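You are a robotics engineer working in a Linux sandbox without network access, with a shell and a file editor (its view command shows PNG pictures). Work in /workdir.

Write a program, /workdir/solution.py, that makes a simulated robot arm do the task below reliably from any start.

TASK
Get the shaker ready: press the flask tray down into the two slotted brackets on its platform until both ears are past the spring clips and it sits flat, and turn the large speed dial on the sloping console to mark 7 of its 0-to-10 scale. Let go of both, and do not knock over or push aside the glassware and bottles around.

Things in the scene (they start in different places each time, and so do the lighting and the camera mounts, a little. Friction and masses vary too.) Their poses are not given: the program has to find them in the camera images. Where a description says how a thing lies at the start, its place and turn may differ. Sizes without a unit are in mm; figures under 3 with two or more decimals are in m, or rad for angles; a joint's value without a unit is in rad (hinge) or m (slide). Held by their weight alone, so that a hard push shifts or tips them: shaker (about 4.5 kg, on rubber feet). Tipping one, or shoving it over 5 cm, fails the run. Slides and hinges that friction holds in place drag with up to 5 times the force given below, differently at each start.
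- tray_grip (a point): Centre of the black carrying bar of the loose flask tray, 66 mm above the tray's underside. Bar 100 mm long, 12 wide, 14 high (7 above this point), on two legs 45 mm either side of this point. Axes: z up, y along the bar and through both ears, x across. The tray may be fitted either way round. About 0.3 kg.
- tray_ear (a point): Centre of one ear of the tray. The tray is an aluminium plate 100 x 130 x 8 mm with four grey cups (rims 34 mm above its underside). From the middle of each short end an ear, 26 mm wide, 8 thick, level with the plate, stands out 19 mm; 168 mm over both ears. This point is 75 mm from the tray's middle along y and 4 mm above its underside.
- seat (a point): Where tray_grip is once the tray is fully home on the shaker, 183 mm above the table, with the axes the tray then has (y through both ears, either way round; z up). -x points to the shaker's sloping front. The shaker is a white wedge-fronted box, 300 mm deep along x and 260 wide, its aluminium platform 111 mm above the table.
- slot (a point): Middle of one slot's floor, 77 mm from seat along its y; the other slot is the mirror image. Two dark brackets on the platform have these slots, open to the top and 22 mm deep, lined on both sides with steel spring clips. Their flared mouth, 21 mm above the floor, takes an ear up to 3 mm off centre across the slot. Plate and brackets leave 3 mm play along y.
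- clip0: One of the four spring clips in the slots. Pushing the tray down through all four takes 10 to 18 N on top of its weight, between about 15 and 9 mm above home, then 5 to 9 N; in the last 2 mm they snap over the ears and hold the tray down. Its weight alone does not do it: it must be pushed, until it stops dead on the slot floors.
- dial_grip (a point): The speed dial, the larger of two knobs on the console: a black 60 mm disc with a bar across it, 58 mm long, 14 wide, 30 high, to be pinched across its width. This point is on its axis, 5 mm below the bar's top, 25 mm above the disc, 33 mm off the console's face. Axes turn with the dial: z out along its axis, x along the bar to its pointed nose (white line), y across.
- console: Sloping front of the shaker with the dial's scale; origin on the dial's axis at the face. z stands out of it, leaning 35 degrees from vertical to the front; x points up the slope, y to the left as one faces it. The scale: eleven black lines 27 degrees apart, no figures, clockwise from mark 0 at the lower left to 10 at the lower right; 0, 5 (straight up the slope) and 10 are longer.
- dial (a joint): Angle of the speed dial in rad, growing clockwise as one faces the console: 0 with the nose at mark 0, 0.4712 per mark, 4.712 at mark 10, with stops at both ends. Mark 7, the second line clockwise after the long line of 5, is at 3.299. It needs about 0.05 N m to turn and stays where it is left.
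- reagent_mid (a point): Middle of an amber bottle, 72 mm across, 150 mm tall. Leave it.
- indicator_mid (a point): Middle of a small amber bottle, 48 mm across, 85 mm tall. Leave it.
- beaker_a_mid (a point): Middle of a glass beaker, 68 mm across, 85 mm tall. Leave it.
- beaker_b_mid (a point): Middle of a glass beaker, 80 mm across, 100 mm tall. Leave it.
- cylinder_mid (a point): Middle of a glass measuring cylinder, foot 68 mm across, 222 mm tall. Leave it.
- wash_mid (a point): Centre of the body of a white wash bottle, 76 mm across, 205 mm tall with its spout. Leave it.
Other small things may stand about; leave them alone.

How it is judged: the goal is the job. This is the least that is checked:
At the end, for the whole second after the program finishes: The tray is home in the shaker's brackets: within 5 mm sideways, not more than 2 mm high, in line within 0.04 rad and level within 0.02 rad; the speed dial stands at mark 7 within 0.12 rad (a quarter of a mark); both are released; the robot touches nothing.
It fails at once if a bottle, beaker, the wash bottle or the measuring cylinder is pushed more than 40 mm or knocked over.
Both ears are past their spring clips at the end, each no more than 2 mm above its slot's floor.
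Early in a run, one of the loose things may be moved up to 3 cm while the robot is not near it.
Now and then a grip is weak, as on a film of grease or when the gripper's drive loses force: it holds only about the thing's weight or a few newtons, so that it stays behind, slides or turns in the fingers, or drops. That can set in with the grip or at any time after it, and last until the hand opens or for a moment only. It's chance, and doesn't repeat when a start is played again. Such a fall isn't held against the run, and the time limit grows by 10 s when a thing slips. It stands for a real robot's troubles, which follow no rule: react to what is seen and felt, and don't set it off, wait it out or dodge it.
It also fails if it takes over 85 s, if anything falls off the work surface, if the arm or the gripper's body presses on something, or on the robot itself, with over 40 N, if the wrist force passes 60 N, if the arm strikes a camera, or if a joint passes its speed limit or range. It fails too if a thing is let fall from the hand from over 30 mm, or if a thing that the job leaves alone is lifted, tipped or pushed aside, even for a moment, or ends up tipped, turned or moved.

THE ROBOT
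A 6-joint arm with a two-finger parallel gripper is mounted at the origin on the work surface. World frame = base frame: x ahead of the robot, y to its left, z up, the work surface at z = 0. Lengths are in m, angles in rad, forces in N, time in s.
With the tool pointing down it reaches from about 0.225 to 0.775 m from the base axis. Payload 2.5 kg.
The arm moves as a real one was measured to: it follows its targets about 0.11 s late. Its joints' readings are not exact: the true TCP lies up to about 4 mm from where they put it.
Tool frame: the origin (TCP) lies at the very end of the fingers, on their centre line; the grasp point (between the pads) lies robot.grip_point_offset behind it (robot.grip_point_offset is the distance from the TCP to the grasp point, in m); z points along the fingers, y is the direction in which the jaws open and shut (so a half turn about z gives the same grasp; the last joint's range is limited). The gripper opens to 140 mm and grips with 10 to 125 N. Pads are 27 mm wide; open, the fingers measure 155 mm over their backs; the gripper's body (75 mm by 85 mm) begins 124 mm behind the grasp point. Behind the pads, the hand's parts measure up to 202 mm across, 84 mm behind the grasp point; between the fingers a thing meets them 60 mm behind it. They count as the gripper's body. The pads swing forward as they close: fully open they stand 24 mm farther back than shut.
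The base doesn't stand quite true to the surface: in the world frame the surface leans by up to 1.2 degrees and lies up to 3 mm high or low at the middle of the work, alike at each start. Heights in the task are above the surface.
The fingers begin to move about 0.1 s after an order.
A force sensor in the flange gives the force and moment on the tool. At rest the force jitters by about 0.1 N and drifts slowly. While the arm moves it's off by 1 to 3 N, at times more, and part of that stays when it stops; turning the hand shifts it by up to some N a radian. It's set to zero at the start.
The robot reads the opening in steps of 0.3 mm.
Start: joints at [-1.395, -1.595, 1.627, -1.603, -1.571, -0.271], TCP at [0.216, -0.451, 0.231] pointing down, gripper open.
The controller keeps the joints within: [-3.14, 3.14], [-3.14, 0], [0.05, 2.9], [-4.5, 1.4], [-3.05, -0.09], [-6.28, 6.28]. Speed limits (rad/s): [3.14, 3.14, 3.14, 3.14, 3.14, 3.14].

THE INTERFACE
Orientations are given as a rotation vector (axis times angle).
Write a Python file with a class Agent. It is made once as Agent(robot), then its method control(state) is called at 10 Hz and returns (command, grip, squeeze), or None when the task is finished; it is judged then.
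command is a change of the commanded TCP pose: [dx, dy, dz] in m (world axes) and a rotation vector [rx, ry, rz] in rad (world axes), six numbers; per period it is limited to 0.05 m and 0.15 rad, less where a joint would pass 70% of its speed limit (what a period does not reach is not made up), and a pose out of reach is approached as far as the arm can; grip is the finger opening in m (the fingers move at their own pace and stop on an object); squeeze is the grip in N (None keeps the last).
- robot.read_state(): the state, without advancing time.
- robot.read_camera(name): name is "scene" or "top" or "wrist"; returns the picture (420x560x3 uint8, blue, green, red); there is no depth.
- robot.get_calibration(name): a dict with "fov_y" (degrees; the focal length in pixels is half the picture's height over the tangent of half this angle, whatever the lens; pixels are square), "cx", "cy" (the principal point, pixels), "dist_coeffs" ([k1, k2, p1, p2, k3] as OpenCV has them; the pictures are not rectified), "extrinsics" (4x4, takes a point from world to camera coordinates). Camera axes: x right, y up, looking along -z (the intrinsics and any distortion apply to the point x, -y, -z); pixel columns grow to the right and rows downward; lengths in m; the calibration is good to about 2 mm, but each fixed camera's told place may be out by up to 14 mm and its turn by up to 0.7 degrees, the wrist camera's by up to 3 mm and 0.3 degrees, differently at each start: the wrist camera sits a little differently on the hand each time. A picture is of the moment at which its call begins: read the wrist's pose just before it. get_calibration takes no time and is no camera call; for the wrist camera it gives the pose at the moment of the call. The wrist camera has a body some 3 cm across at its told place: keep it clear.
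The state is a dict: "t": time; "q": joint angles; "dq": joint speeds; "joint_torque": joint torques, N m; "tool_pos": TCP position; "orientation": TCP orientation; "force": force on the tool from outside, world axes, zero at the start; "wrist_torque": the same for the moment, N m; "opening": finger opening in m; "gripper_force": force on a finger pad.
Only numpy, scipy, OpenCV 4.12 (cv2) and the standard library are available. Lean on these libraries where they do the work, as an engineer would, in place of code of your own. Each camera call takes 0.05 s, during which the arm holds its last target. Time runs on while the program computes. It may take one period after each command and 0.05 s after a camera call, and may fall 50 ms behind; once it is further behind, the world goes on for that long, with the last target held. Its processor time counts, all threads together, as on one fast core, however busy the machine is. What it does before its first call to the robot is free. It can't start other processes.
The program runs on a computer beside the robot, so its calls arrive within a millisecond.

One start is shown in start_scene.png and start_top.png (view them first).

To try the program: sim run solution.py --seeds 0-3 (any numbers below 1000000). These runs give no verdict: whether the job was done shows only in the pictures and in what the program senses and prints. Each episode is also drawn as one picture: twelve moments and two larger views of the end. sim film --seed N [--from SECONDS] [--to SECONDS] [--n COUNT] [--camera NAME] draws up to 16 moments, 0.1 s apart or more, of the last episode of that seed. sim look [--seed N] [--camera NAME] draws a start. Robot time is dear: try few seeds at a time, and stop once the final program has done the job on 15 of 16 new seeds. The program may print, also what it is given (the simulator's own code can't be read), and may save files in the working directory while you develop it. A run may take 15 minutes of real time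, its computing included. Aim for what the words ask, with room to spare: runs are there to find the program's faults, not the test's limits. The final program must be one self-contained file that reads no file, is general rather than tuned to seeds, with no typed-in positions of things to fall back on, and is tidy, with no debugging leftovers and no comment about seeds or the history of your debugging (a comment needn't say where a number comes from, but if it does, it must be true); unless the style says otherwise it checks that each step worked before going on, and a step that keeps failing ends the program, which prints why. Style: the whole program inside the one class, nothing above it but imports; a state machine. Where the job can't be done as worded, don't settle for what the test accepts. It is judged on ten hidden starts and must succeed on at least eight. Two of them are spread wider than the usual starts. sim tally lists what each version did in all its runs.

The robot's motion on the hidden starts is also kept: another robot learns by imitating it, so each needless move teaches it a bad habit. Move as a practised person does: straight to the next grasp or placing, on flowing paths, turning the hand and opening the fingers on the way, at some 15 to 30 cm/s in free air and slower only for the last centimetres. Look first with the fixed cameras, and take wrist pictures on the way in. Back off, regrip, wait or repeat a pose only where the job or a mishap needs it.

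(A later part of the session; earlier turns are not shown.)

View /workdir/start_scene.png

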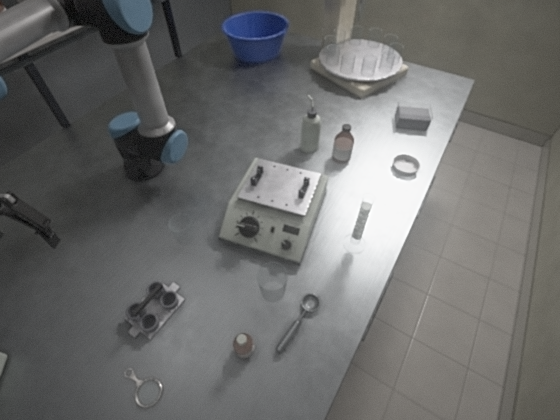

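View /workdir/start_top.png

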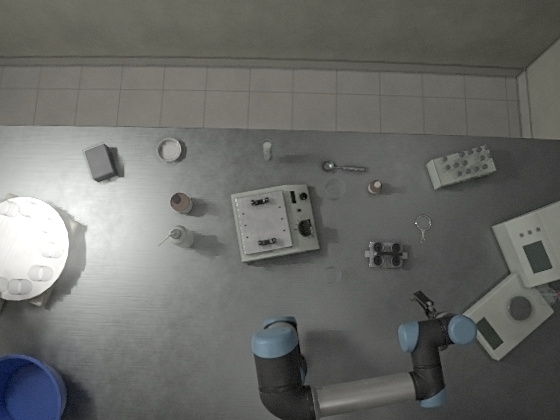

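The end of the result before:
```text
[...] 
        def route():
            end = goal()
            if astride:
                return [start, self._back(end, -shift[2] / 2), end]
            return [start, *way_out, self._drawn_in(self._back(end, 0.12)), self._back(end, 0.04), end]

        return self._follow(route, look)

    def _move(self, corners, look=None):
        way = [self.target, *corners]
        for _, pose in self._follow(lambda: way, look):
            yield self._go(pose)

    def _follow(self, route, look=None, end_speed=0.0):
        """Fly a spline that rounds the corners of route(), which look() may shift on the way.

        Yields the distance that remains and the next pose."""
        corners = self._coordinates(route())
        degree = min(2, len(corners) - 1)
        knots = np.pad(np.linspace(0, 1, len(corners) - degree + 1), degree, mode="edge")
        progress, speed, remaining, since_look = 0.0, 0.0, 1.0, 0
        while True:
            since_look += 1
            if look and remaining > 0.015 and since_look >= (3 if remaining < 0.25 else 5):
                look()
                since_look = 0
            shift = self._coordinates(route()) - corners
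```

```bash
cd /workdir; cat > /tmp/e.py <<'E'
from edit import *
rep('''            if np.abs(self.now["dq"][:5]).max() > self.JOINT_SPEED:
                limit = min(limit, 0.75 * speed)
''','')
rep('''    JOINT_SPEED = 1.2           # rad/s; the hand slows when an arm joint turns faster
''','''    PAN_SPEED = 1.4             # rad/s, of the base joint
''')
rep('''        speeds = np.r_[np.sqrt(self.CORNERING / (bends + 1e-6)), end_speed]
''','''        leans = Rotation.from_rotvec(path[:, 3:] * (1, 1, 0) / self.TURN_LENGTH)
        pans = self._pan(path[:, :3] + leans.apply((0, 0, self.HAND_LENGTH)))
        panning = np.abs(np.diff(pans[1:])) / lengths[1:]
        speeds = np.r_[np.minimum(np.sqrt(self.CORNERING / (bends + 1e-6)),
                                  self.PAN_SPEED / (panning + 1e-6)), end_speed]
''')
rep('the speed from which its bends and its end can be met.','the speed from which its slow places and its end can be met.')
rep('''        pan = np.arctan2(wrist[1], wrist[0]) - np.arcsin(min(self.WRIST_ASIDE / np.hypot(*wrist[:2]), 1))
''','''        pan = self._pan(wrist)
''')
rep('''    def _stretch(self''','''    def _pan(self, wrists):
        """The base joint's angle for these places of the wrist's centre."""
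        x, y, _ = wrists.T
        return np.arctan2(y, x) - np.arcsin(np.minimum(self.WRIST_ASIDE / np.hypot(x, y), 1))

    def _stretch(self''')
rep('''                self.tray, self.seen["tray"] = tray, self.robot.read_state()["t"]
''','''                self.tray = tray
                if name == "wrist":     # only its pictures are exact enough to grasp by
                    self.seen["tray"] = self.robot.read_state()["t"]
''')
save()
E
PYTHONPATH=dev python3 /tmp/e.py; OMP_NUM_THREADS=1 python3 dev/kin.py | cut -c1-90 | tail -9; sim run solution.py --seeds 100-107 | grep -v printed | sed 's/(forces smoothed.*limit)//'
```

```text
3.92 <lambda> [  0.67   0.08 123.38   0.65  -0.17  89.39   4.     8.06]
2.35 <lambda> [  0.62   0.29 135.     0.57  -0.45  42.82   0.     7.84]
2.34 _reach_dial [ 0.39  0.33 77.62  0.46 -0.26 63.25  0.    2.57]
2.33 _reach_dial [ 0.46  0.29 65.    0.36 -0.42 17.06  0.    2.44]
2.27 _reach_dial [  0.42   0.29  65.     0.46  -0.38 173.2    0.     2.29]
2.22 _reach_dial [ 0.39  0.33 65.34  0.65 -0.17 66.18  0.    2.14]
2.21 _reach_dial [ 0.39  0.19 65.    0.36 -0.17 65.32  0.    2.55]
2.2 _reach_dial [ 0.39  0.33 65.    0.57 -0.45 21.32  0.    2.12]
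[-1.4111 -2.585  -0.4495 -2.3762 -1.5708 -3.1013] [ 0.4397 -0.1312  2.6225 -0.4469 -0.9599
seed 100: ran (20.4 s, 0.6 s of it while the program computed)
  peaks : {'wrist_N': 34.64, 'joint_speed': 0.45}
    4.2 s: the tray slipped out of the fingers; trying again.
    Done: the tray is home and the dial reads 6.99.
seed 101: ran (17.26 s, 0.36 s of it while the program computed)
  peaks : {'wrist_N': 32.35, 'joint_speed': 0.44}
    Done: the tray is home and the dial reads 6.97.
seed 102: ran (17.66 s, 0.36 s of it while the program computed)
  peaks : {'wrist_N': 34.2, 'joint_speed': 0.44}
    Done: the tray is home and the dial reads 6.97.
seed 103: ran (16.77 s, 0.37 s of it while the program computed)
  peaks : {'wrist_N': 34.52, 'joint_speed': 0.44}
    Done: the tray is home and the dial reads 6.96.
seed 104: ran (18.37 s, 0.57 s of it while the program computed)
  peaks : {'wrist_N': 33.66, 'joint_speed': 0.44}
    Done: the tray is home and the dial reads 6.97.
seed 105: ran (18.02 s, 0.57 s of it while the program computed)
  peaks : {'wrist_N': 35.08, 'joint_speed': 0.44}
    Done: the tray is home and the dial reads 6.98.
seed 106: ran (20.4 s, 0.75 s of it while the program computed)
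  peaks : {'wrist_N': 35.07, 'joint_speed': 0.44}
    4.4 s: the tray slipped out of the fingers; trying again.
    Done: the tray is home and the dial reads 6.98.
seed 107: ran (17.63 s, 0.58 s of it while the program computed)
  peaks : {'wrist_N': 35.12, 'joint_speed': 0.44}
    Done: the tray is home and the dial reads 6.97.
seed 100 drawn, picture: /workdir/pics/film_41_100.png
seed 101 drawn, picture: /workdir/pics/film_41_101.png
seed 102 drawn, picture: /workdir/pics/film_41_102.png
seed 103 drawn, picture: /workdir/pics/film_41_103.png
seed 104 drawn, picture: /workdir/pics/film_41_104.png
seed 105 drawn, picture: /workdir/pics/film_41_105.png
seed 106 drawn, picture: /workdir/pics/film_41_106.png
seed 107 drawn, picture: /workdir/pics/film_41_107.png
8 run
```

```bash
cd /workdir; sim run solution.py --seeds 108-115 | grep -v 'printed\|drawn' | sed 's/(forces smoothed.*limit)//'
cat > dev/fin.py <<'E'
from u import *
import glob
for name,r in(('a',range(100,108)),('b',range(108,116))):
    L=[]
    for s in r:
        f=cv2.imread(sorted(glob.glob(f'pics/film_*_{s}.png'))[-1]);a=f[:225,:300];b=f[450:675,900:]
        ga,gb=cv2.cvtColor(a,6).astype(float),cv2.cvtColor(b,6).astype(float);d=gb-ga;d-=cv2.GaussianBlur(d,(0,0),4)
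        o=np.clip(np.dstack([ga*.7-4*d,ga*.7,ga*.7+4*d]),0,255).astype(np.uint8)
        L.append(cv2.putText(np.hstack([f[675:1075,:440],cv2.resize(o,None,fx=2,fy=2,interpolation=2)[50:,80:540]]),str(s),(360,30),0,.9,(0,255,0),2))
    cv2.imwrite(f'pics/{name}.png',grid(L,2))
E
python3 dev/fin.py; sim tally | tail -8
```

View /workdir/pics/a.png

View /workdir/pics/b.png

```text
seed 108: ran (20.94 s, 0.89 s of it while the program computed)
  peaks : {'wrist_N': 33.25, 'joint_speed': 0.46}
    4.2 s: the tray slipped out of the fingers; trying again.
    Done: the tray is home and the dial reads 6.96.
seed 109: ran (16.93 s, 0.43 s of it while the program computed)
  peaks : {'wrist_N': 36.26, 'joint_speed': 0.44}
    Done: the tray is home and the dial reads 6.96.
seed 110: ran (18.21 s, 0.41 s of it while the program computed)
  peaks : {'wrist_N': 34.01, 'joint_speed': 0.44}
    Done: the tray is home and the dial reads 6.95.
seed 111: ran (17.18 s, 0.48 s of it while the program computed)
  peaks : {'wrist_N': 31.24, 'joint_speed': 0.44}
    Done: the tray is home and the dial reads 6.95.
seed 112: ran (18.12 s, 0.53 s of it while the program computed)
  peaks : {'wrist_N': 33.66, 'joint_speed': 0.44}
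    Done: the tray is home and the dial reads 6.97.
seed 113: ran (17.82 s, 0.47 s of it while the program computed)
  peaks : {'wrist_N': 31.55, 'joint_speed': 0.44}
    Done: the tray is home and the dial reads 6.97.
seed 114: ran (17.27 s, 0.37 s of it while the program computed)
  peaks : {'wrist_N': 31.1, 'joint_speed': 0.44}
    Done: the tray is home and the dial reads 6.99.
seed 115: ran (18.54 s, 0.39 s of it while the program computed)
  peaks : {'wrist_N': 34.89, 'joint_speed': 0.45}
    Done: the tray is home and the dial reads 6.95.
8 run
version 5, dev/logged.py: 4 runs, on seeds 4-7; peak wrist force 36 N, highest fall 0 mm, largest shift of a thing to be left alone 0 mm
version 6, dev/logged.py: 1 runs, on seeds 9; peak wrist force 32 N, highest fall 159 mm, largest shift of a thing to be left alone 0 mm
version 7, dev/logged.py: 1 runs, on seeds 10; peak wrist force 5 N, highest fall 108 mm, largest shift of a thing to be left alone 0 mm
version 8, dev/logged.py: 1 runs, on seeds 11; peak wrist force 32 N, highest fall 70 mm, largest shift of a thing to be left alone 0 mm
version 9, dev/logged.py: 6 runs, on seeds 20-25; peak wrist force 36 N, highest fall 0 mm, largest shift of a thing to be left alone 0 mm
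version 10, dev/logged.py: 1 runs, on seeds 26; peak wrist force 40 N, highest fall 0 mm, largest shift of a thing to be left alone 0 mm
version 11, dev/logged.py: 1 runs, on seeds 6; peak wrist force 33 N, highest fall 0 mm, largest shift of a thing to be left alone 0 mm
version 12, solution.py as it stands: 16 runs, on seeds 100-115; peak wrist force 36 N, highest fall 81 mm, largest shift of a thing to be left alone 0 mm
```

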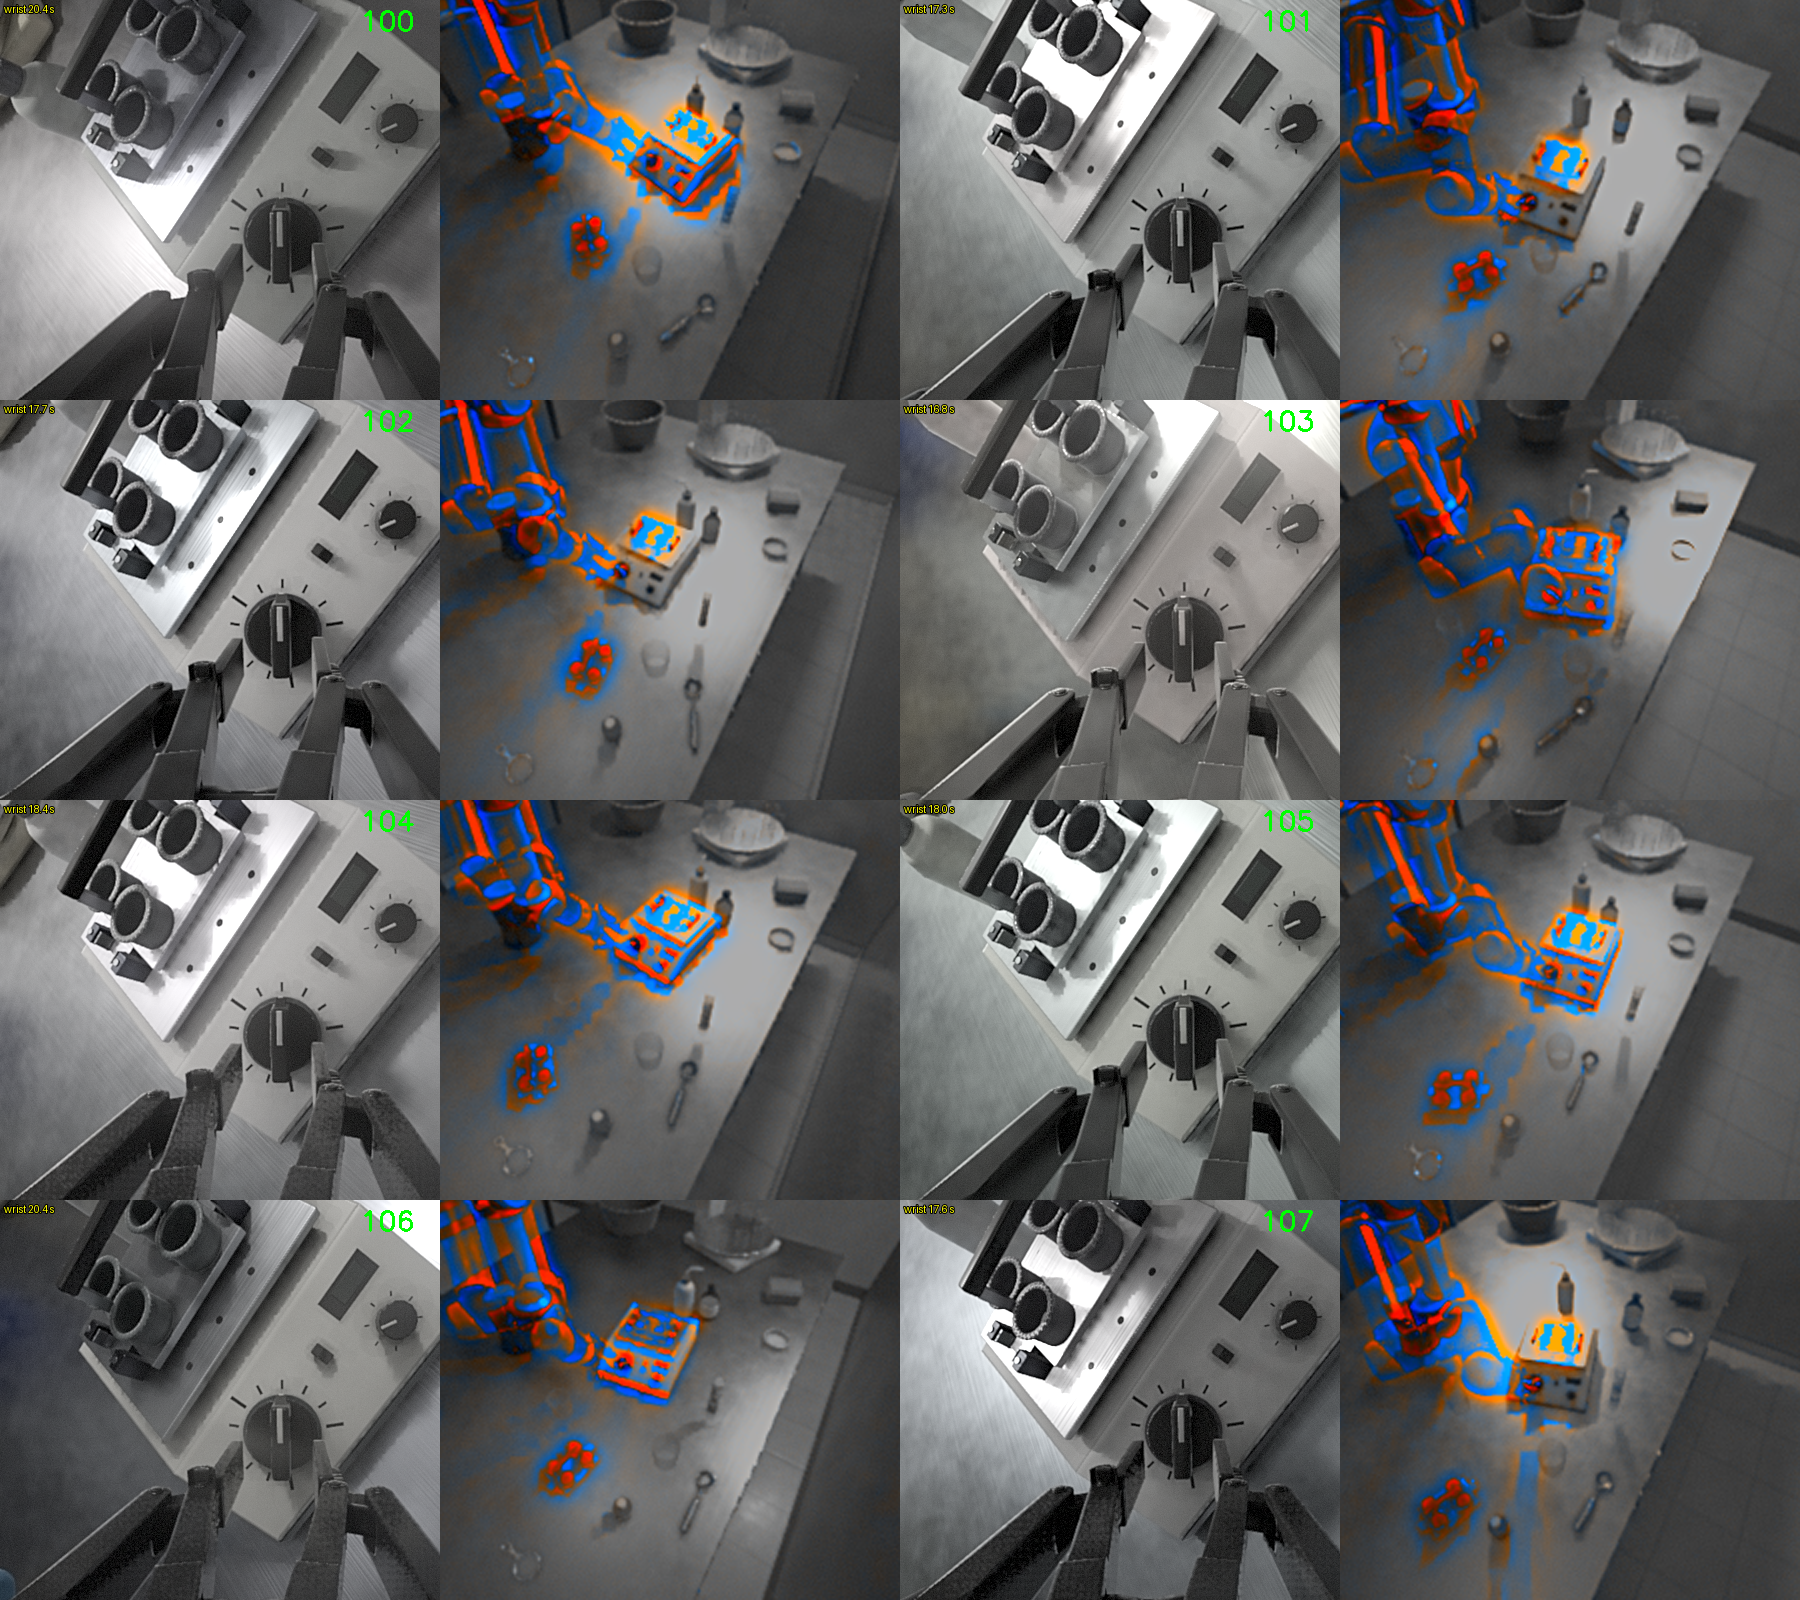

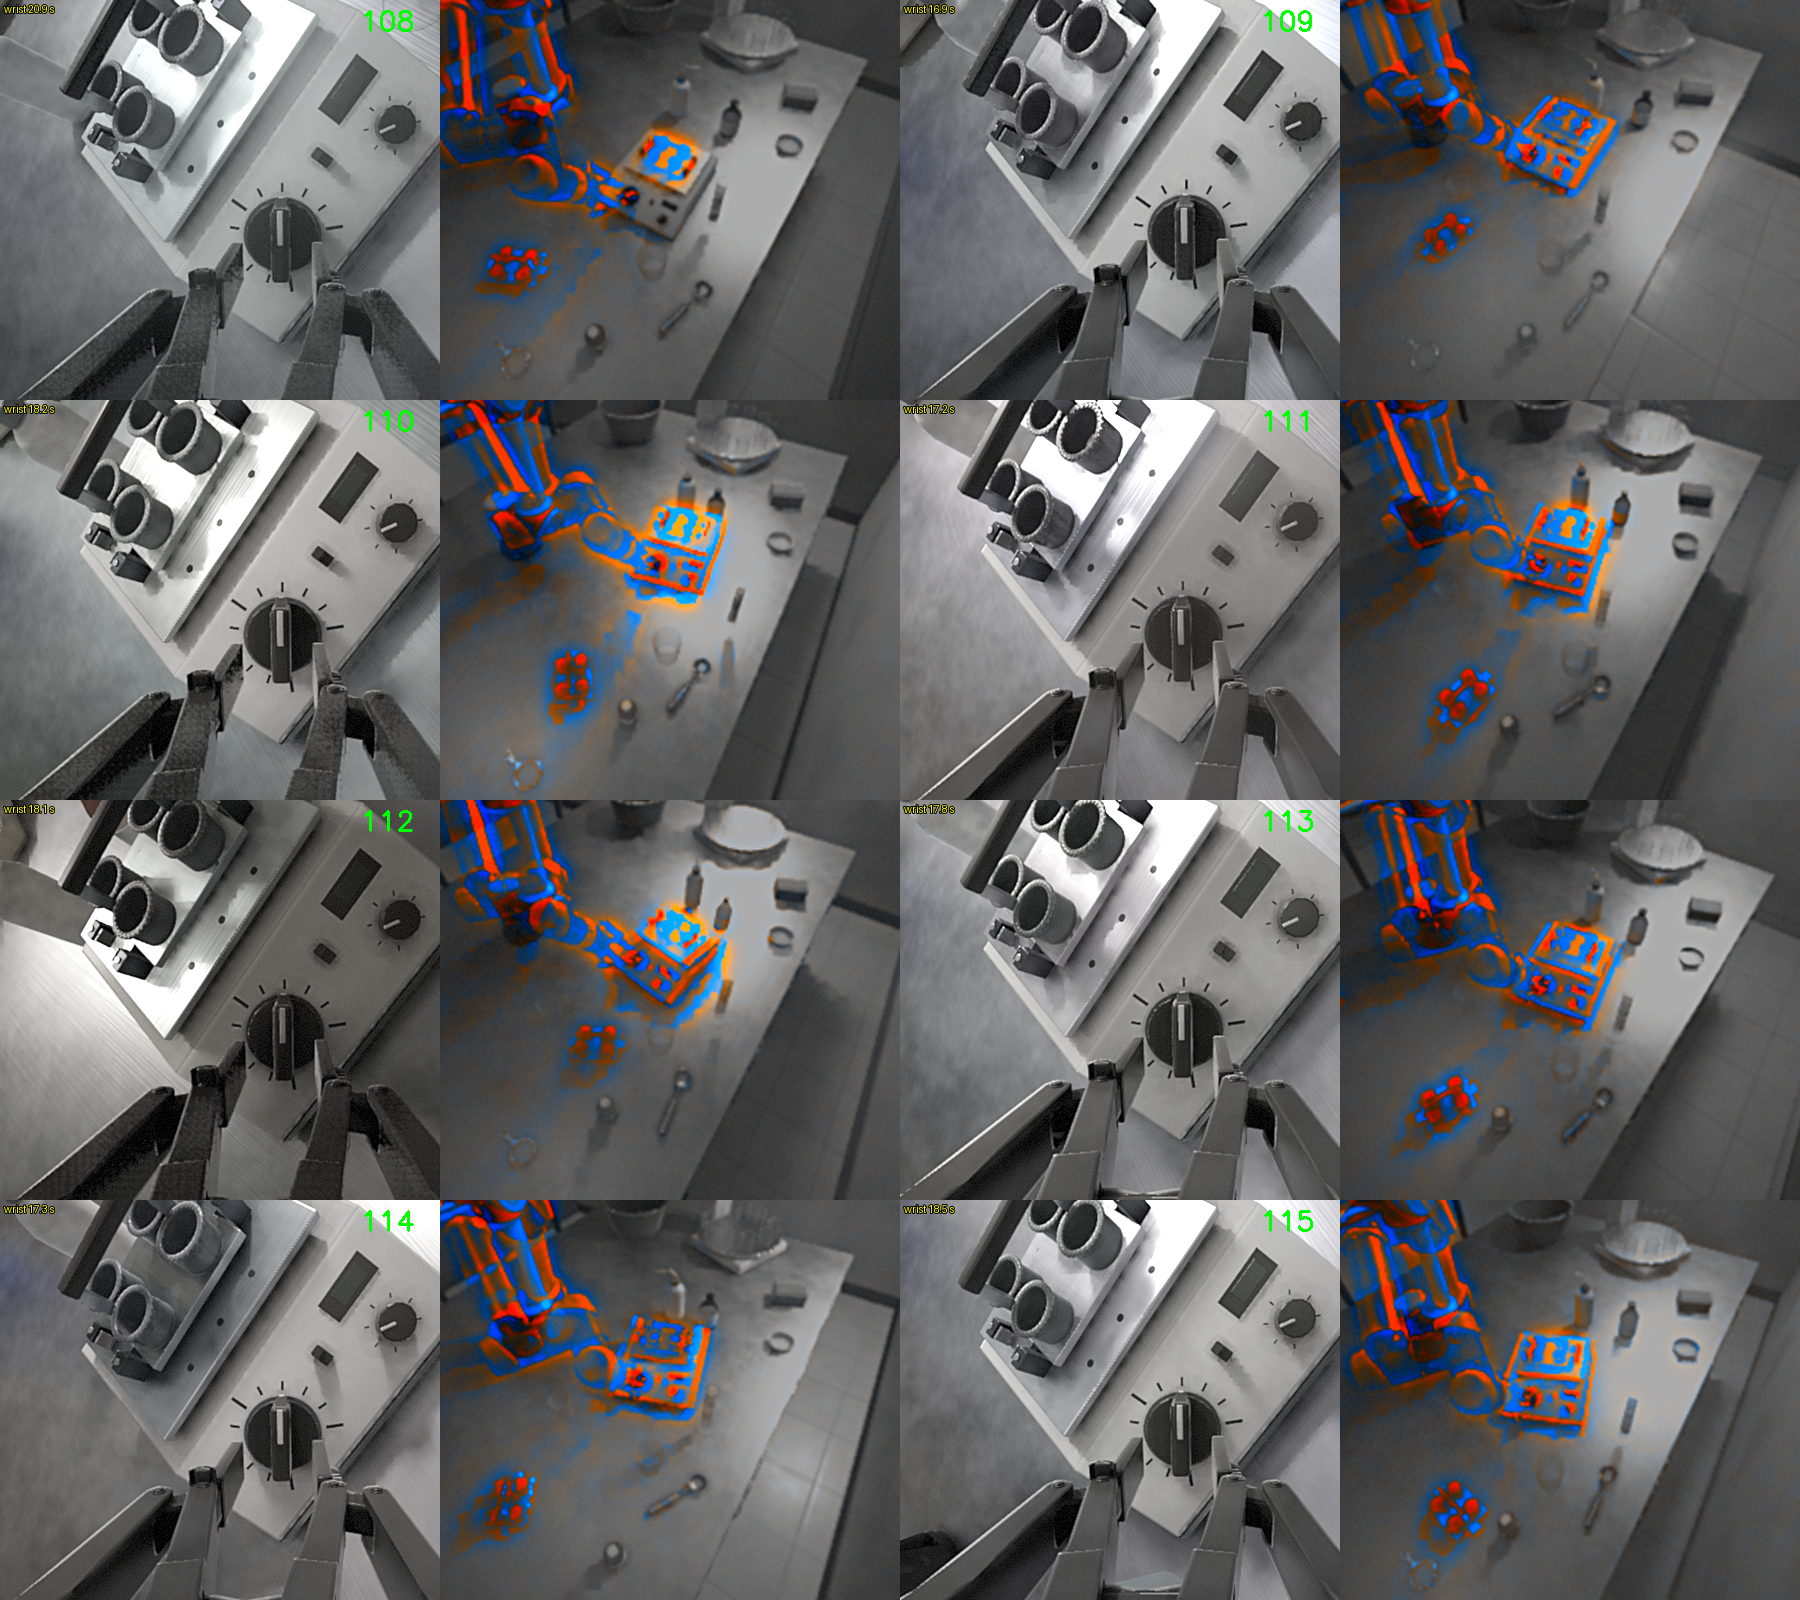

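```bash
cd /workdir; cat > dev/fin2.py <<'E'
from u import *
import glob
L=[]
for s in (100,103,104,105,106,109,110,111,112,113,114,115):
    f=cv2.imread(sorted(glob.glob(f'pics/film_*_{s}.png'))[-1]);F=[cv2.cvtColor(f[r*225:r*225+225,c*300:c*300+300],6).astype(float)[55:155,100:200] for r in range(3) for c in range(4)]
    for i,j in((0,3),(3,11)):
        d=F[j]-F[i];d-=cv2.GaussianBlur(d,(0,0),4);g=F[i]*.7
        L.append(cv2.putText(cv2.resize(np.clip(np.dstack([g-4*d,g,g+4*d]),0,255).astype(np.uint8),None,fx=2.5,fy=2.5,interpolation=2),f'{s} frame {i}->{j}',(5,18),0,.55,(0,255,0),2))
cv2.imwrite('pics/a.png',grid(L,6))
E
python3 dev/fin2.py; cat > dev/sh.py <<'E'
from off import *
for n in (4,5,7,9,11,20,21,22,23,24,25,26):
    L,P=log(n);a=[l for l in L if 'press' in l['name']][0];print(n,(vec(L[-1]['seat'])-vec(a['seat']))[[0,1,5]].round(1),end='; ')
E
python3 dev/sh.py; echo; sim tally; sed -n 470,560p solution.py; grep -n 'print\|open(' solution.py
```

View /workdir/pics/a.png

```text
4 [-1.9  0.4 -0.1]; 5 [-0.9 -0.9 -0.1]; 7 [-2.4  0.1 -0.1]; 9 [-0.9 -0.9 -0.1]; 11 [-1.7 -0.3  0. ]; 20 [-2.  -0.4  0.2]; 21 [-2.  -0.3 -0.3]; 22 [-0.5 -0.7 -0.1]; 23 [-2.4 -0.2  0. ]; 24 [-1.7 -0.3 -0.2]; 25 [-1.4 -0.6  0. ]; 26 [-0.9 -1.4  0.1]; 
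version 1, dev/cap.py: 12 runs, on seeds 0-11; peak wrist force 0 N, highest fall 0 mm, largest shift of a thing to be left alone 0 mm
version 2, dev/survey.py: 1 runs, on seeds 0; peak wrist force 3 N, highest fall 0 mm, largest shift of a thing to be left alone 0 mm
version 3, dev/logged.py: 1 runs, on seeds 0; peak wrist force 32 N, highest fall 0 mm, largest shift of a thing to be left alone 0 mm
version 4, dev/logged.py: 4 runs, on seeds 1-3,8; peak wrist force 34 N, highest fall 47 mm, largest shift of a thing to be left alone 0 mm
version 5, dev/logged.py: 4 runs, on seeds 4-7; peak wrist force 36 N, highest fall 0 mm, largest shift of a thing to be left alone 0 mm
version 6, dev/logged.py: 1 runs, on seeds 9; peak wrist force 32 N, highest fall 159 mm, largest shift of a thing to be left alone 0 mm
version 7, dev/logged.py: 1 runs, on seeds 10; peak wrist force 5 N, highest fall 108 mm, largest shift of a thing to be left alone 0 mm
version 8, dev/logged.py: 1 runs, on seeds 11; peak wrist force 32 N, highest fall 70 mm, largest shift of a thing to be left alone 0 mm
version 9, dev/logged.py: 6 runs, on seeds 20-25; peak wrist force 36 N, highest fall 0 mm, largest shift of a thing to be left alone 0 mm
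version 10, dev/logged.py: 1 runs, on seeds 26; peak wrist force 40 N, highest fall 0 mm, largest shift of a thing to be left alone 0 mm
version 11, dev/logged.py: 1 runs, on seeds 6; peak wrist force 33 N, highest fall 0 mm, largest shift of a thing to be left alone 0 mm
version 12, solution.py as it stands: 16 runs, on seeds 100-115; peak wrist force 36 N, highest fall 81 mm, largest shift of a thing to be left alone 0 mm
                look()
                since_look = 0
            shift = self._coordinates(route()) - corners
            shift[:, 5] = self._wrap(shift[:, 5] / self.TURN_LENGTH) * self.TURN_LENGTH
            lag = np.linalg.norm(shift, axis=1).max()
            allowed = np.clip(lag * 0.05 / max(remaining - 0.05, 0.05), 0.004, 0.015)
            corners += shift * allowed / max(lag, allowed)

            spline = BSpline(knots, corners, degree)
            ahead = np.linspace(progress, 1, 100)
            distance, limit = self._speed_limit(spline(ahead), end_speed)
            if lag > allowed and remaining < 0.1:
                limit /= 2
            speed = max(min(limit, speed + self.ACCELERATION * self.PERIOD), 0.02)
            progress = np.interp(speed * self.PERIOD, distance, ahead)
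            remaining = max(distance[-1] - speed * self.PERIOD, 0)
            yield remaining, self._from_coordinates(spline(progress))
            if remaining == 0 and lag <= allowed:
                return

    def _speed_limit(self, path, end_speed):
        """Distances along a path, and the speed from which its slow places and its end can be met."""
        steps = np.diff(path, axis=0)
        lengths = np.linalg.norm(steps, axis=1) + 1e-12
        distance = np.r_[0, np.cumsum(lengths)]
        bends = np.linalg.norm(np.diff(steps / lengths[:, None], axis=0), axis=1) / lengths[1:]
        leans = Rotation.from_rotvec(path[:, 3:] * (1, 1, 0) / self.TURN_LENGTH)
        pans = self._pan(path[:, :3] + leans.apply((0, 0, self.HAND_LENGTH)))
        panning = np.abs(np.diff(pans[1:])) / lengths[1:]
        speeds = np.r_[np.minimum(np.sqrt(self.CORNERING / (bends + 1e-6)),
                                  self.PAN_SPEED / (panning + 1e-6)), end_speed]
        half_period = self.BRAKING * self.PERIOD / 2
        limits = np.sqrt((speeds + half_period) ** 2 + 2 * self.BRAKING * distance[1:]) - half_period
        return distance, min(self.SPEED, limits.min())

    def _coordinates(self, poses):
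        """Hand poses as rows of position, lean from straight down and unwrapped yaw, all as lengths."""
        rows = []
        for pose in poses:
            axis = np.cross((0, 0, -1), pose[:3, 2])
            lean = axis / np.sinc(np.arccos(min(-pose[2, 2], 1)) / np.pi)
            rows.append([*pose[:3, 3], *lean[:2], self._yaw(self._pose(rotvec=-lean) @ pose)])
        rows = np.array(rows)
        rows[:, 5] = np.unwrap(rows[:, 5])
        rows[:, 3:] *= self.TURN_LENGTH
        return rows

    def _from_coordinates(self, row):
        lean_x, lean_y, yaw = row[3:] / self.TURN_LENGTH
        return self._pose(row[:3], (lean_x, lean_y, 0)) @ self._spin(yaw) @ self.down

    def _pan(self, wrists):
        """The base joint's angle for these places of the wrist's centre."""
        x, y, _ = wrists.T
        return np.arctan2(y, x) - np.arcsin(np.minimum(self.WRIST_ASIDE / np.hypot(x, y), 1))

    def _stretch(self, hand):
        """Distance from the shoulder to the first wrist joint with the hand at this pose."""
        wrist = self._back(hand, self.HAND_LENGTH)[:3, 3] - (0, 0, self.SHOULDER_HEIGHT)
        pan = self._pan(wrist)
        aside = np.array([-np.sin(pan), np.cos(pan), 0])
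        ahead = np.cross(hand[:3, 2], aside)
        ahead /= np.linalg.norm(ahead)
        return np.linalg.norm(wrist - self.WRIST_ASIDE * aside - self.WRIST_AHEAD * ahead)

    def _drawn_in(self, hand):
        """A pose in free air, drawn towards the base if the elbow would straighten to get there."""
        excess = max(self._stretch(hand) - 0.97 * self.ARM_LENGTH, 0)
        return self._pose((*(-1.2 * excess * hand[:2, 3] / np.hypot(*hand[:2, 3])), 0)) @ hand

    def _back(self, hand, distance):
        return hand @ self._pose((0, 0, -distance))

    def _raised(self, pose, height):
        return self._pose((0, 0, height)) @ pose

    @staticmethod
    def _yaw(pose):
        return np.arctan2(pose[1, 0], pose[0, 0])

    @staticmethod
    def _wrap(angle):
        return (angle + np.pi) % (2 * np.pi) - np.pi

    # ------------------------------------------------------------------ poses

    @staticmethod
    def _pose(position=(0, 0, 0), rotvec=(0, 0, 0)):
        pose = np.eye(4)
        pose[:3, :3] = cv2.Rodrigues(np.array(rotvec, float))[0]
        pose[:3, 3] = position
103:            print(f"Giving up: {trouble}, {self.TRIES} times.")
105:        print(f"{self.now['t']:.1f} s: {trouble}; trying again.")
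194:        yield from self._open()
205:        yield from self._open()
224:            print("Giving up: the arm can't reach the dial along its axis.")
251:        yield from self._open()
279:        print(f"Done: the tray is home and the dial reads {self.dial / self.MARK:.2f}.")
430:    def _open(self):
717:            footprint = cv2.fillConvexPoly(np.zeros_like(template),
719:            errors = (cv2.matchTemplate(darkness, template, cv2.TM_SQDIFF, mask=footprint)
```

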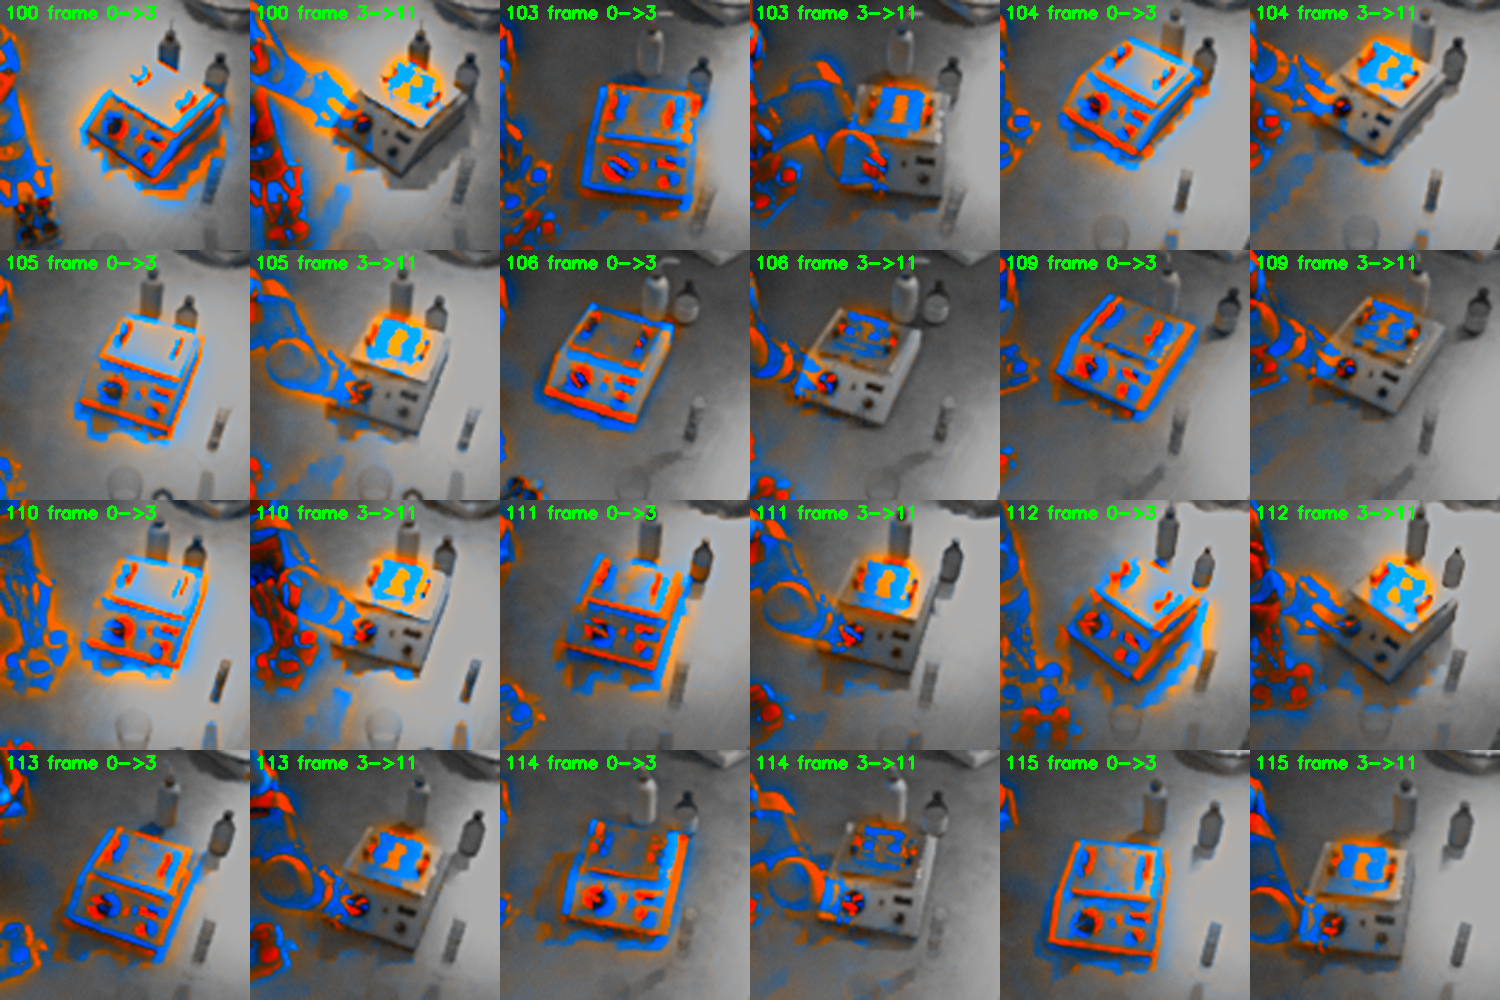

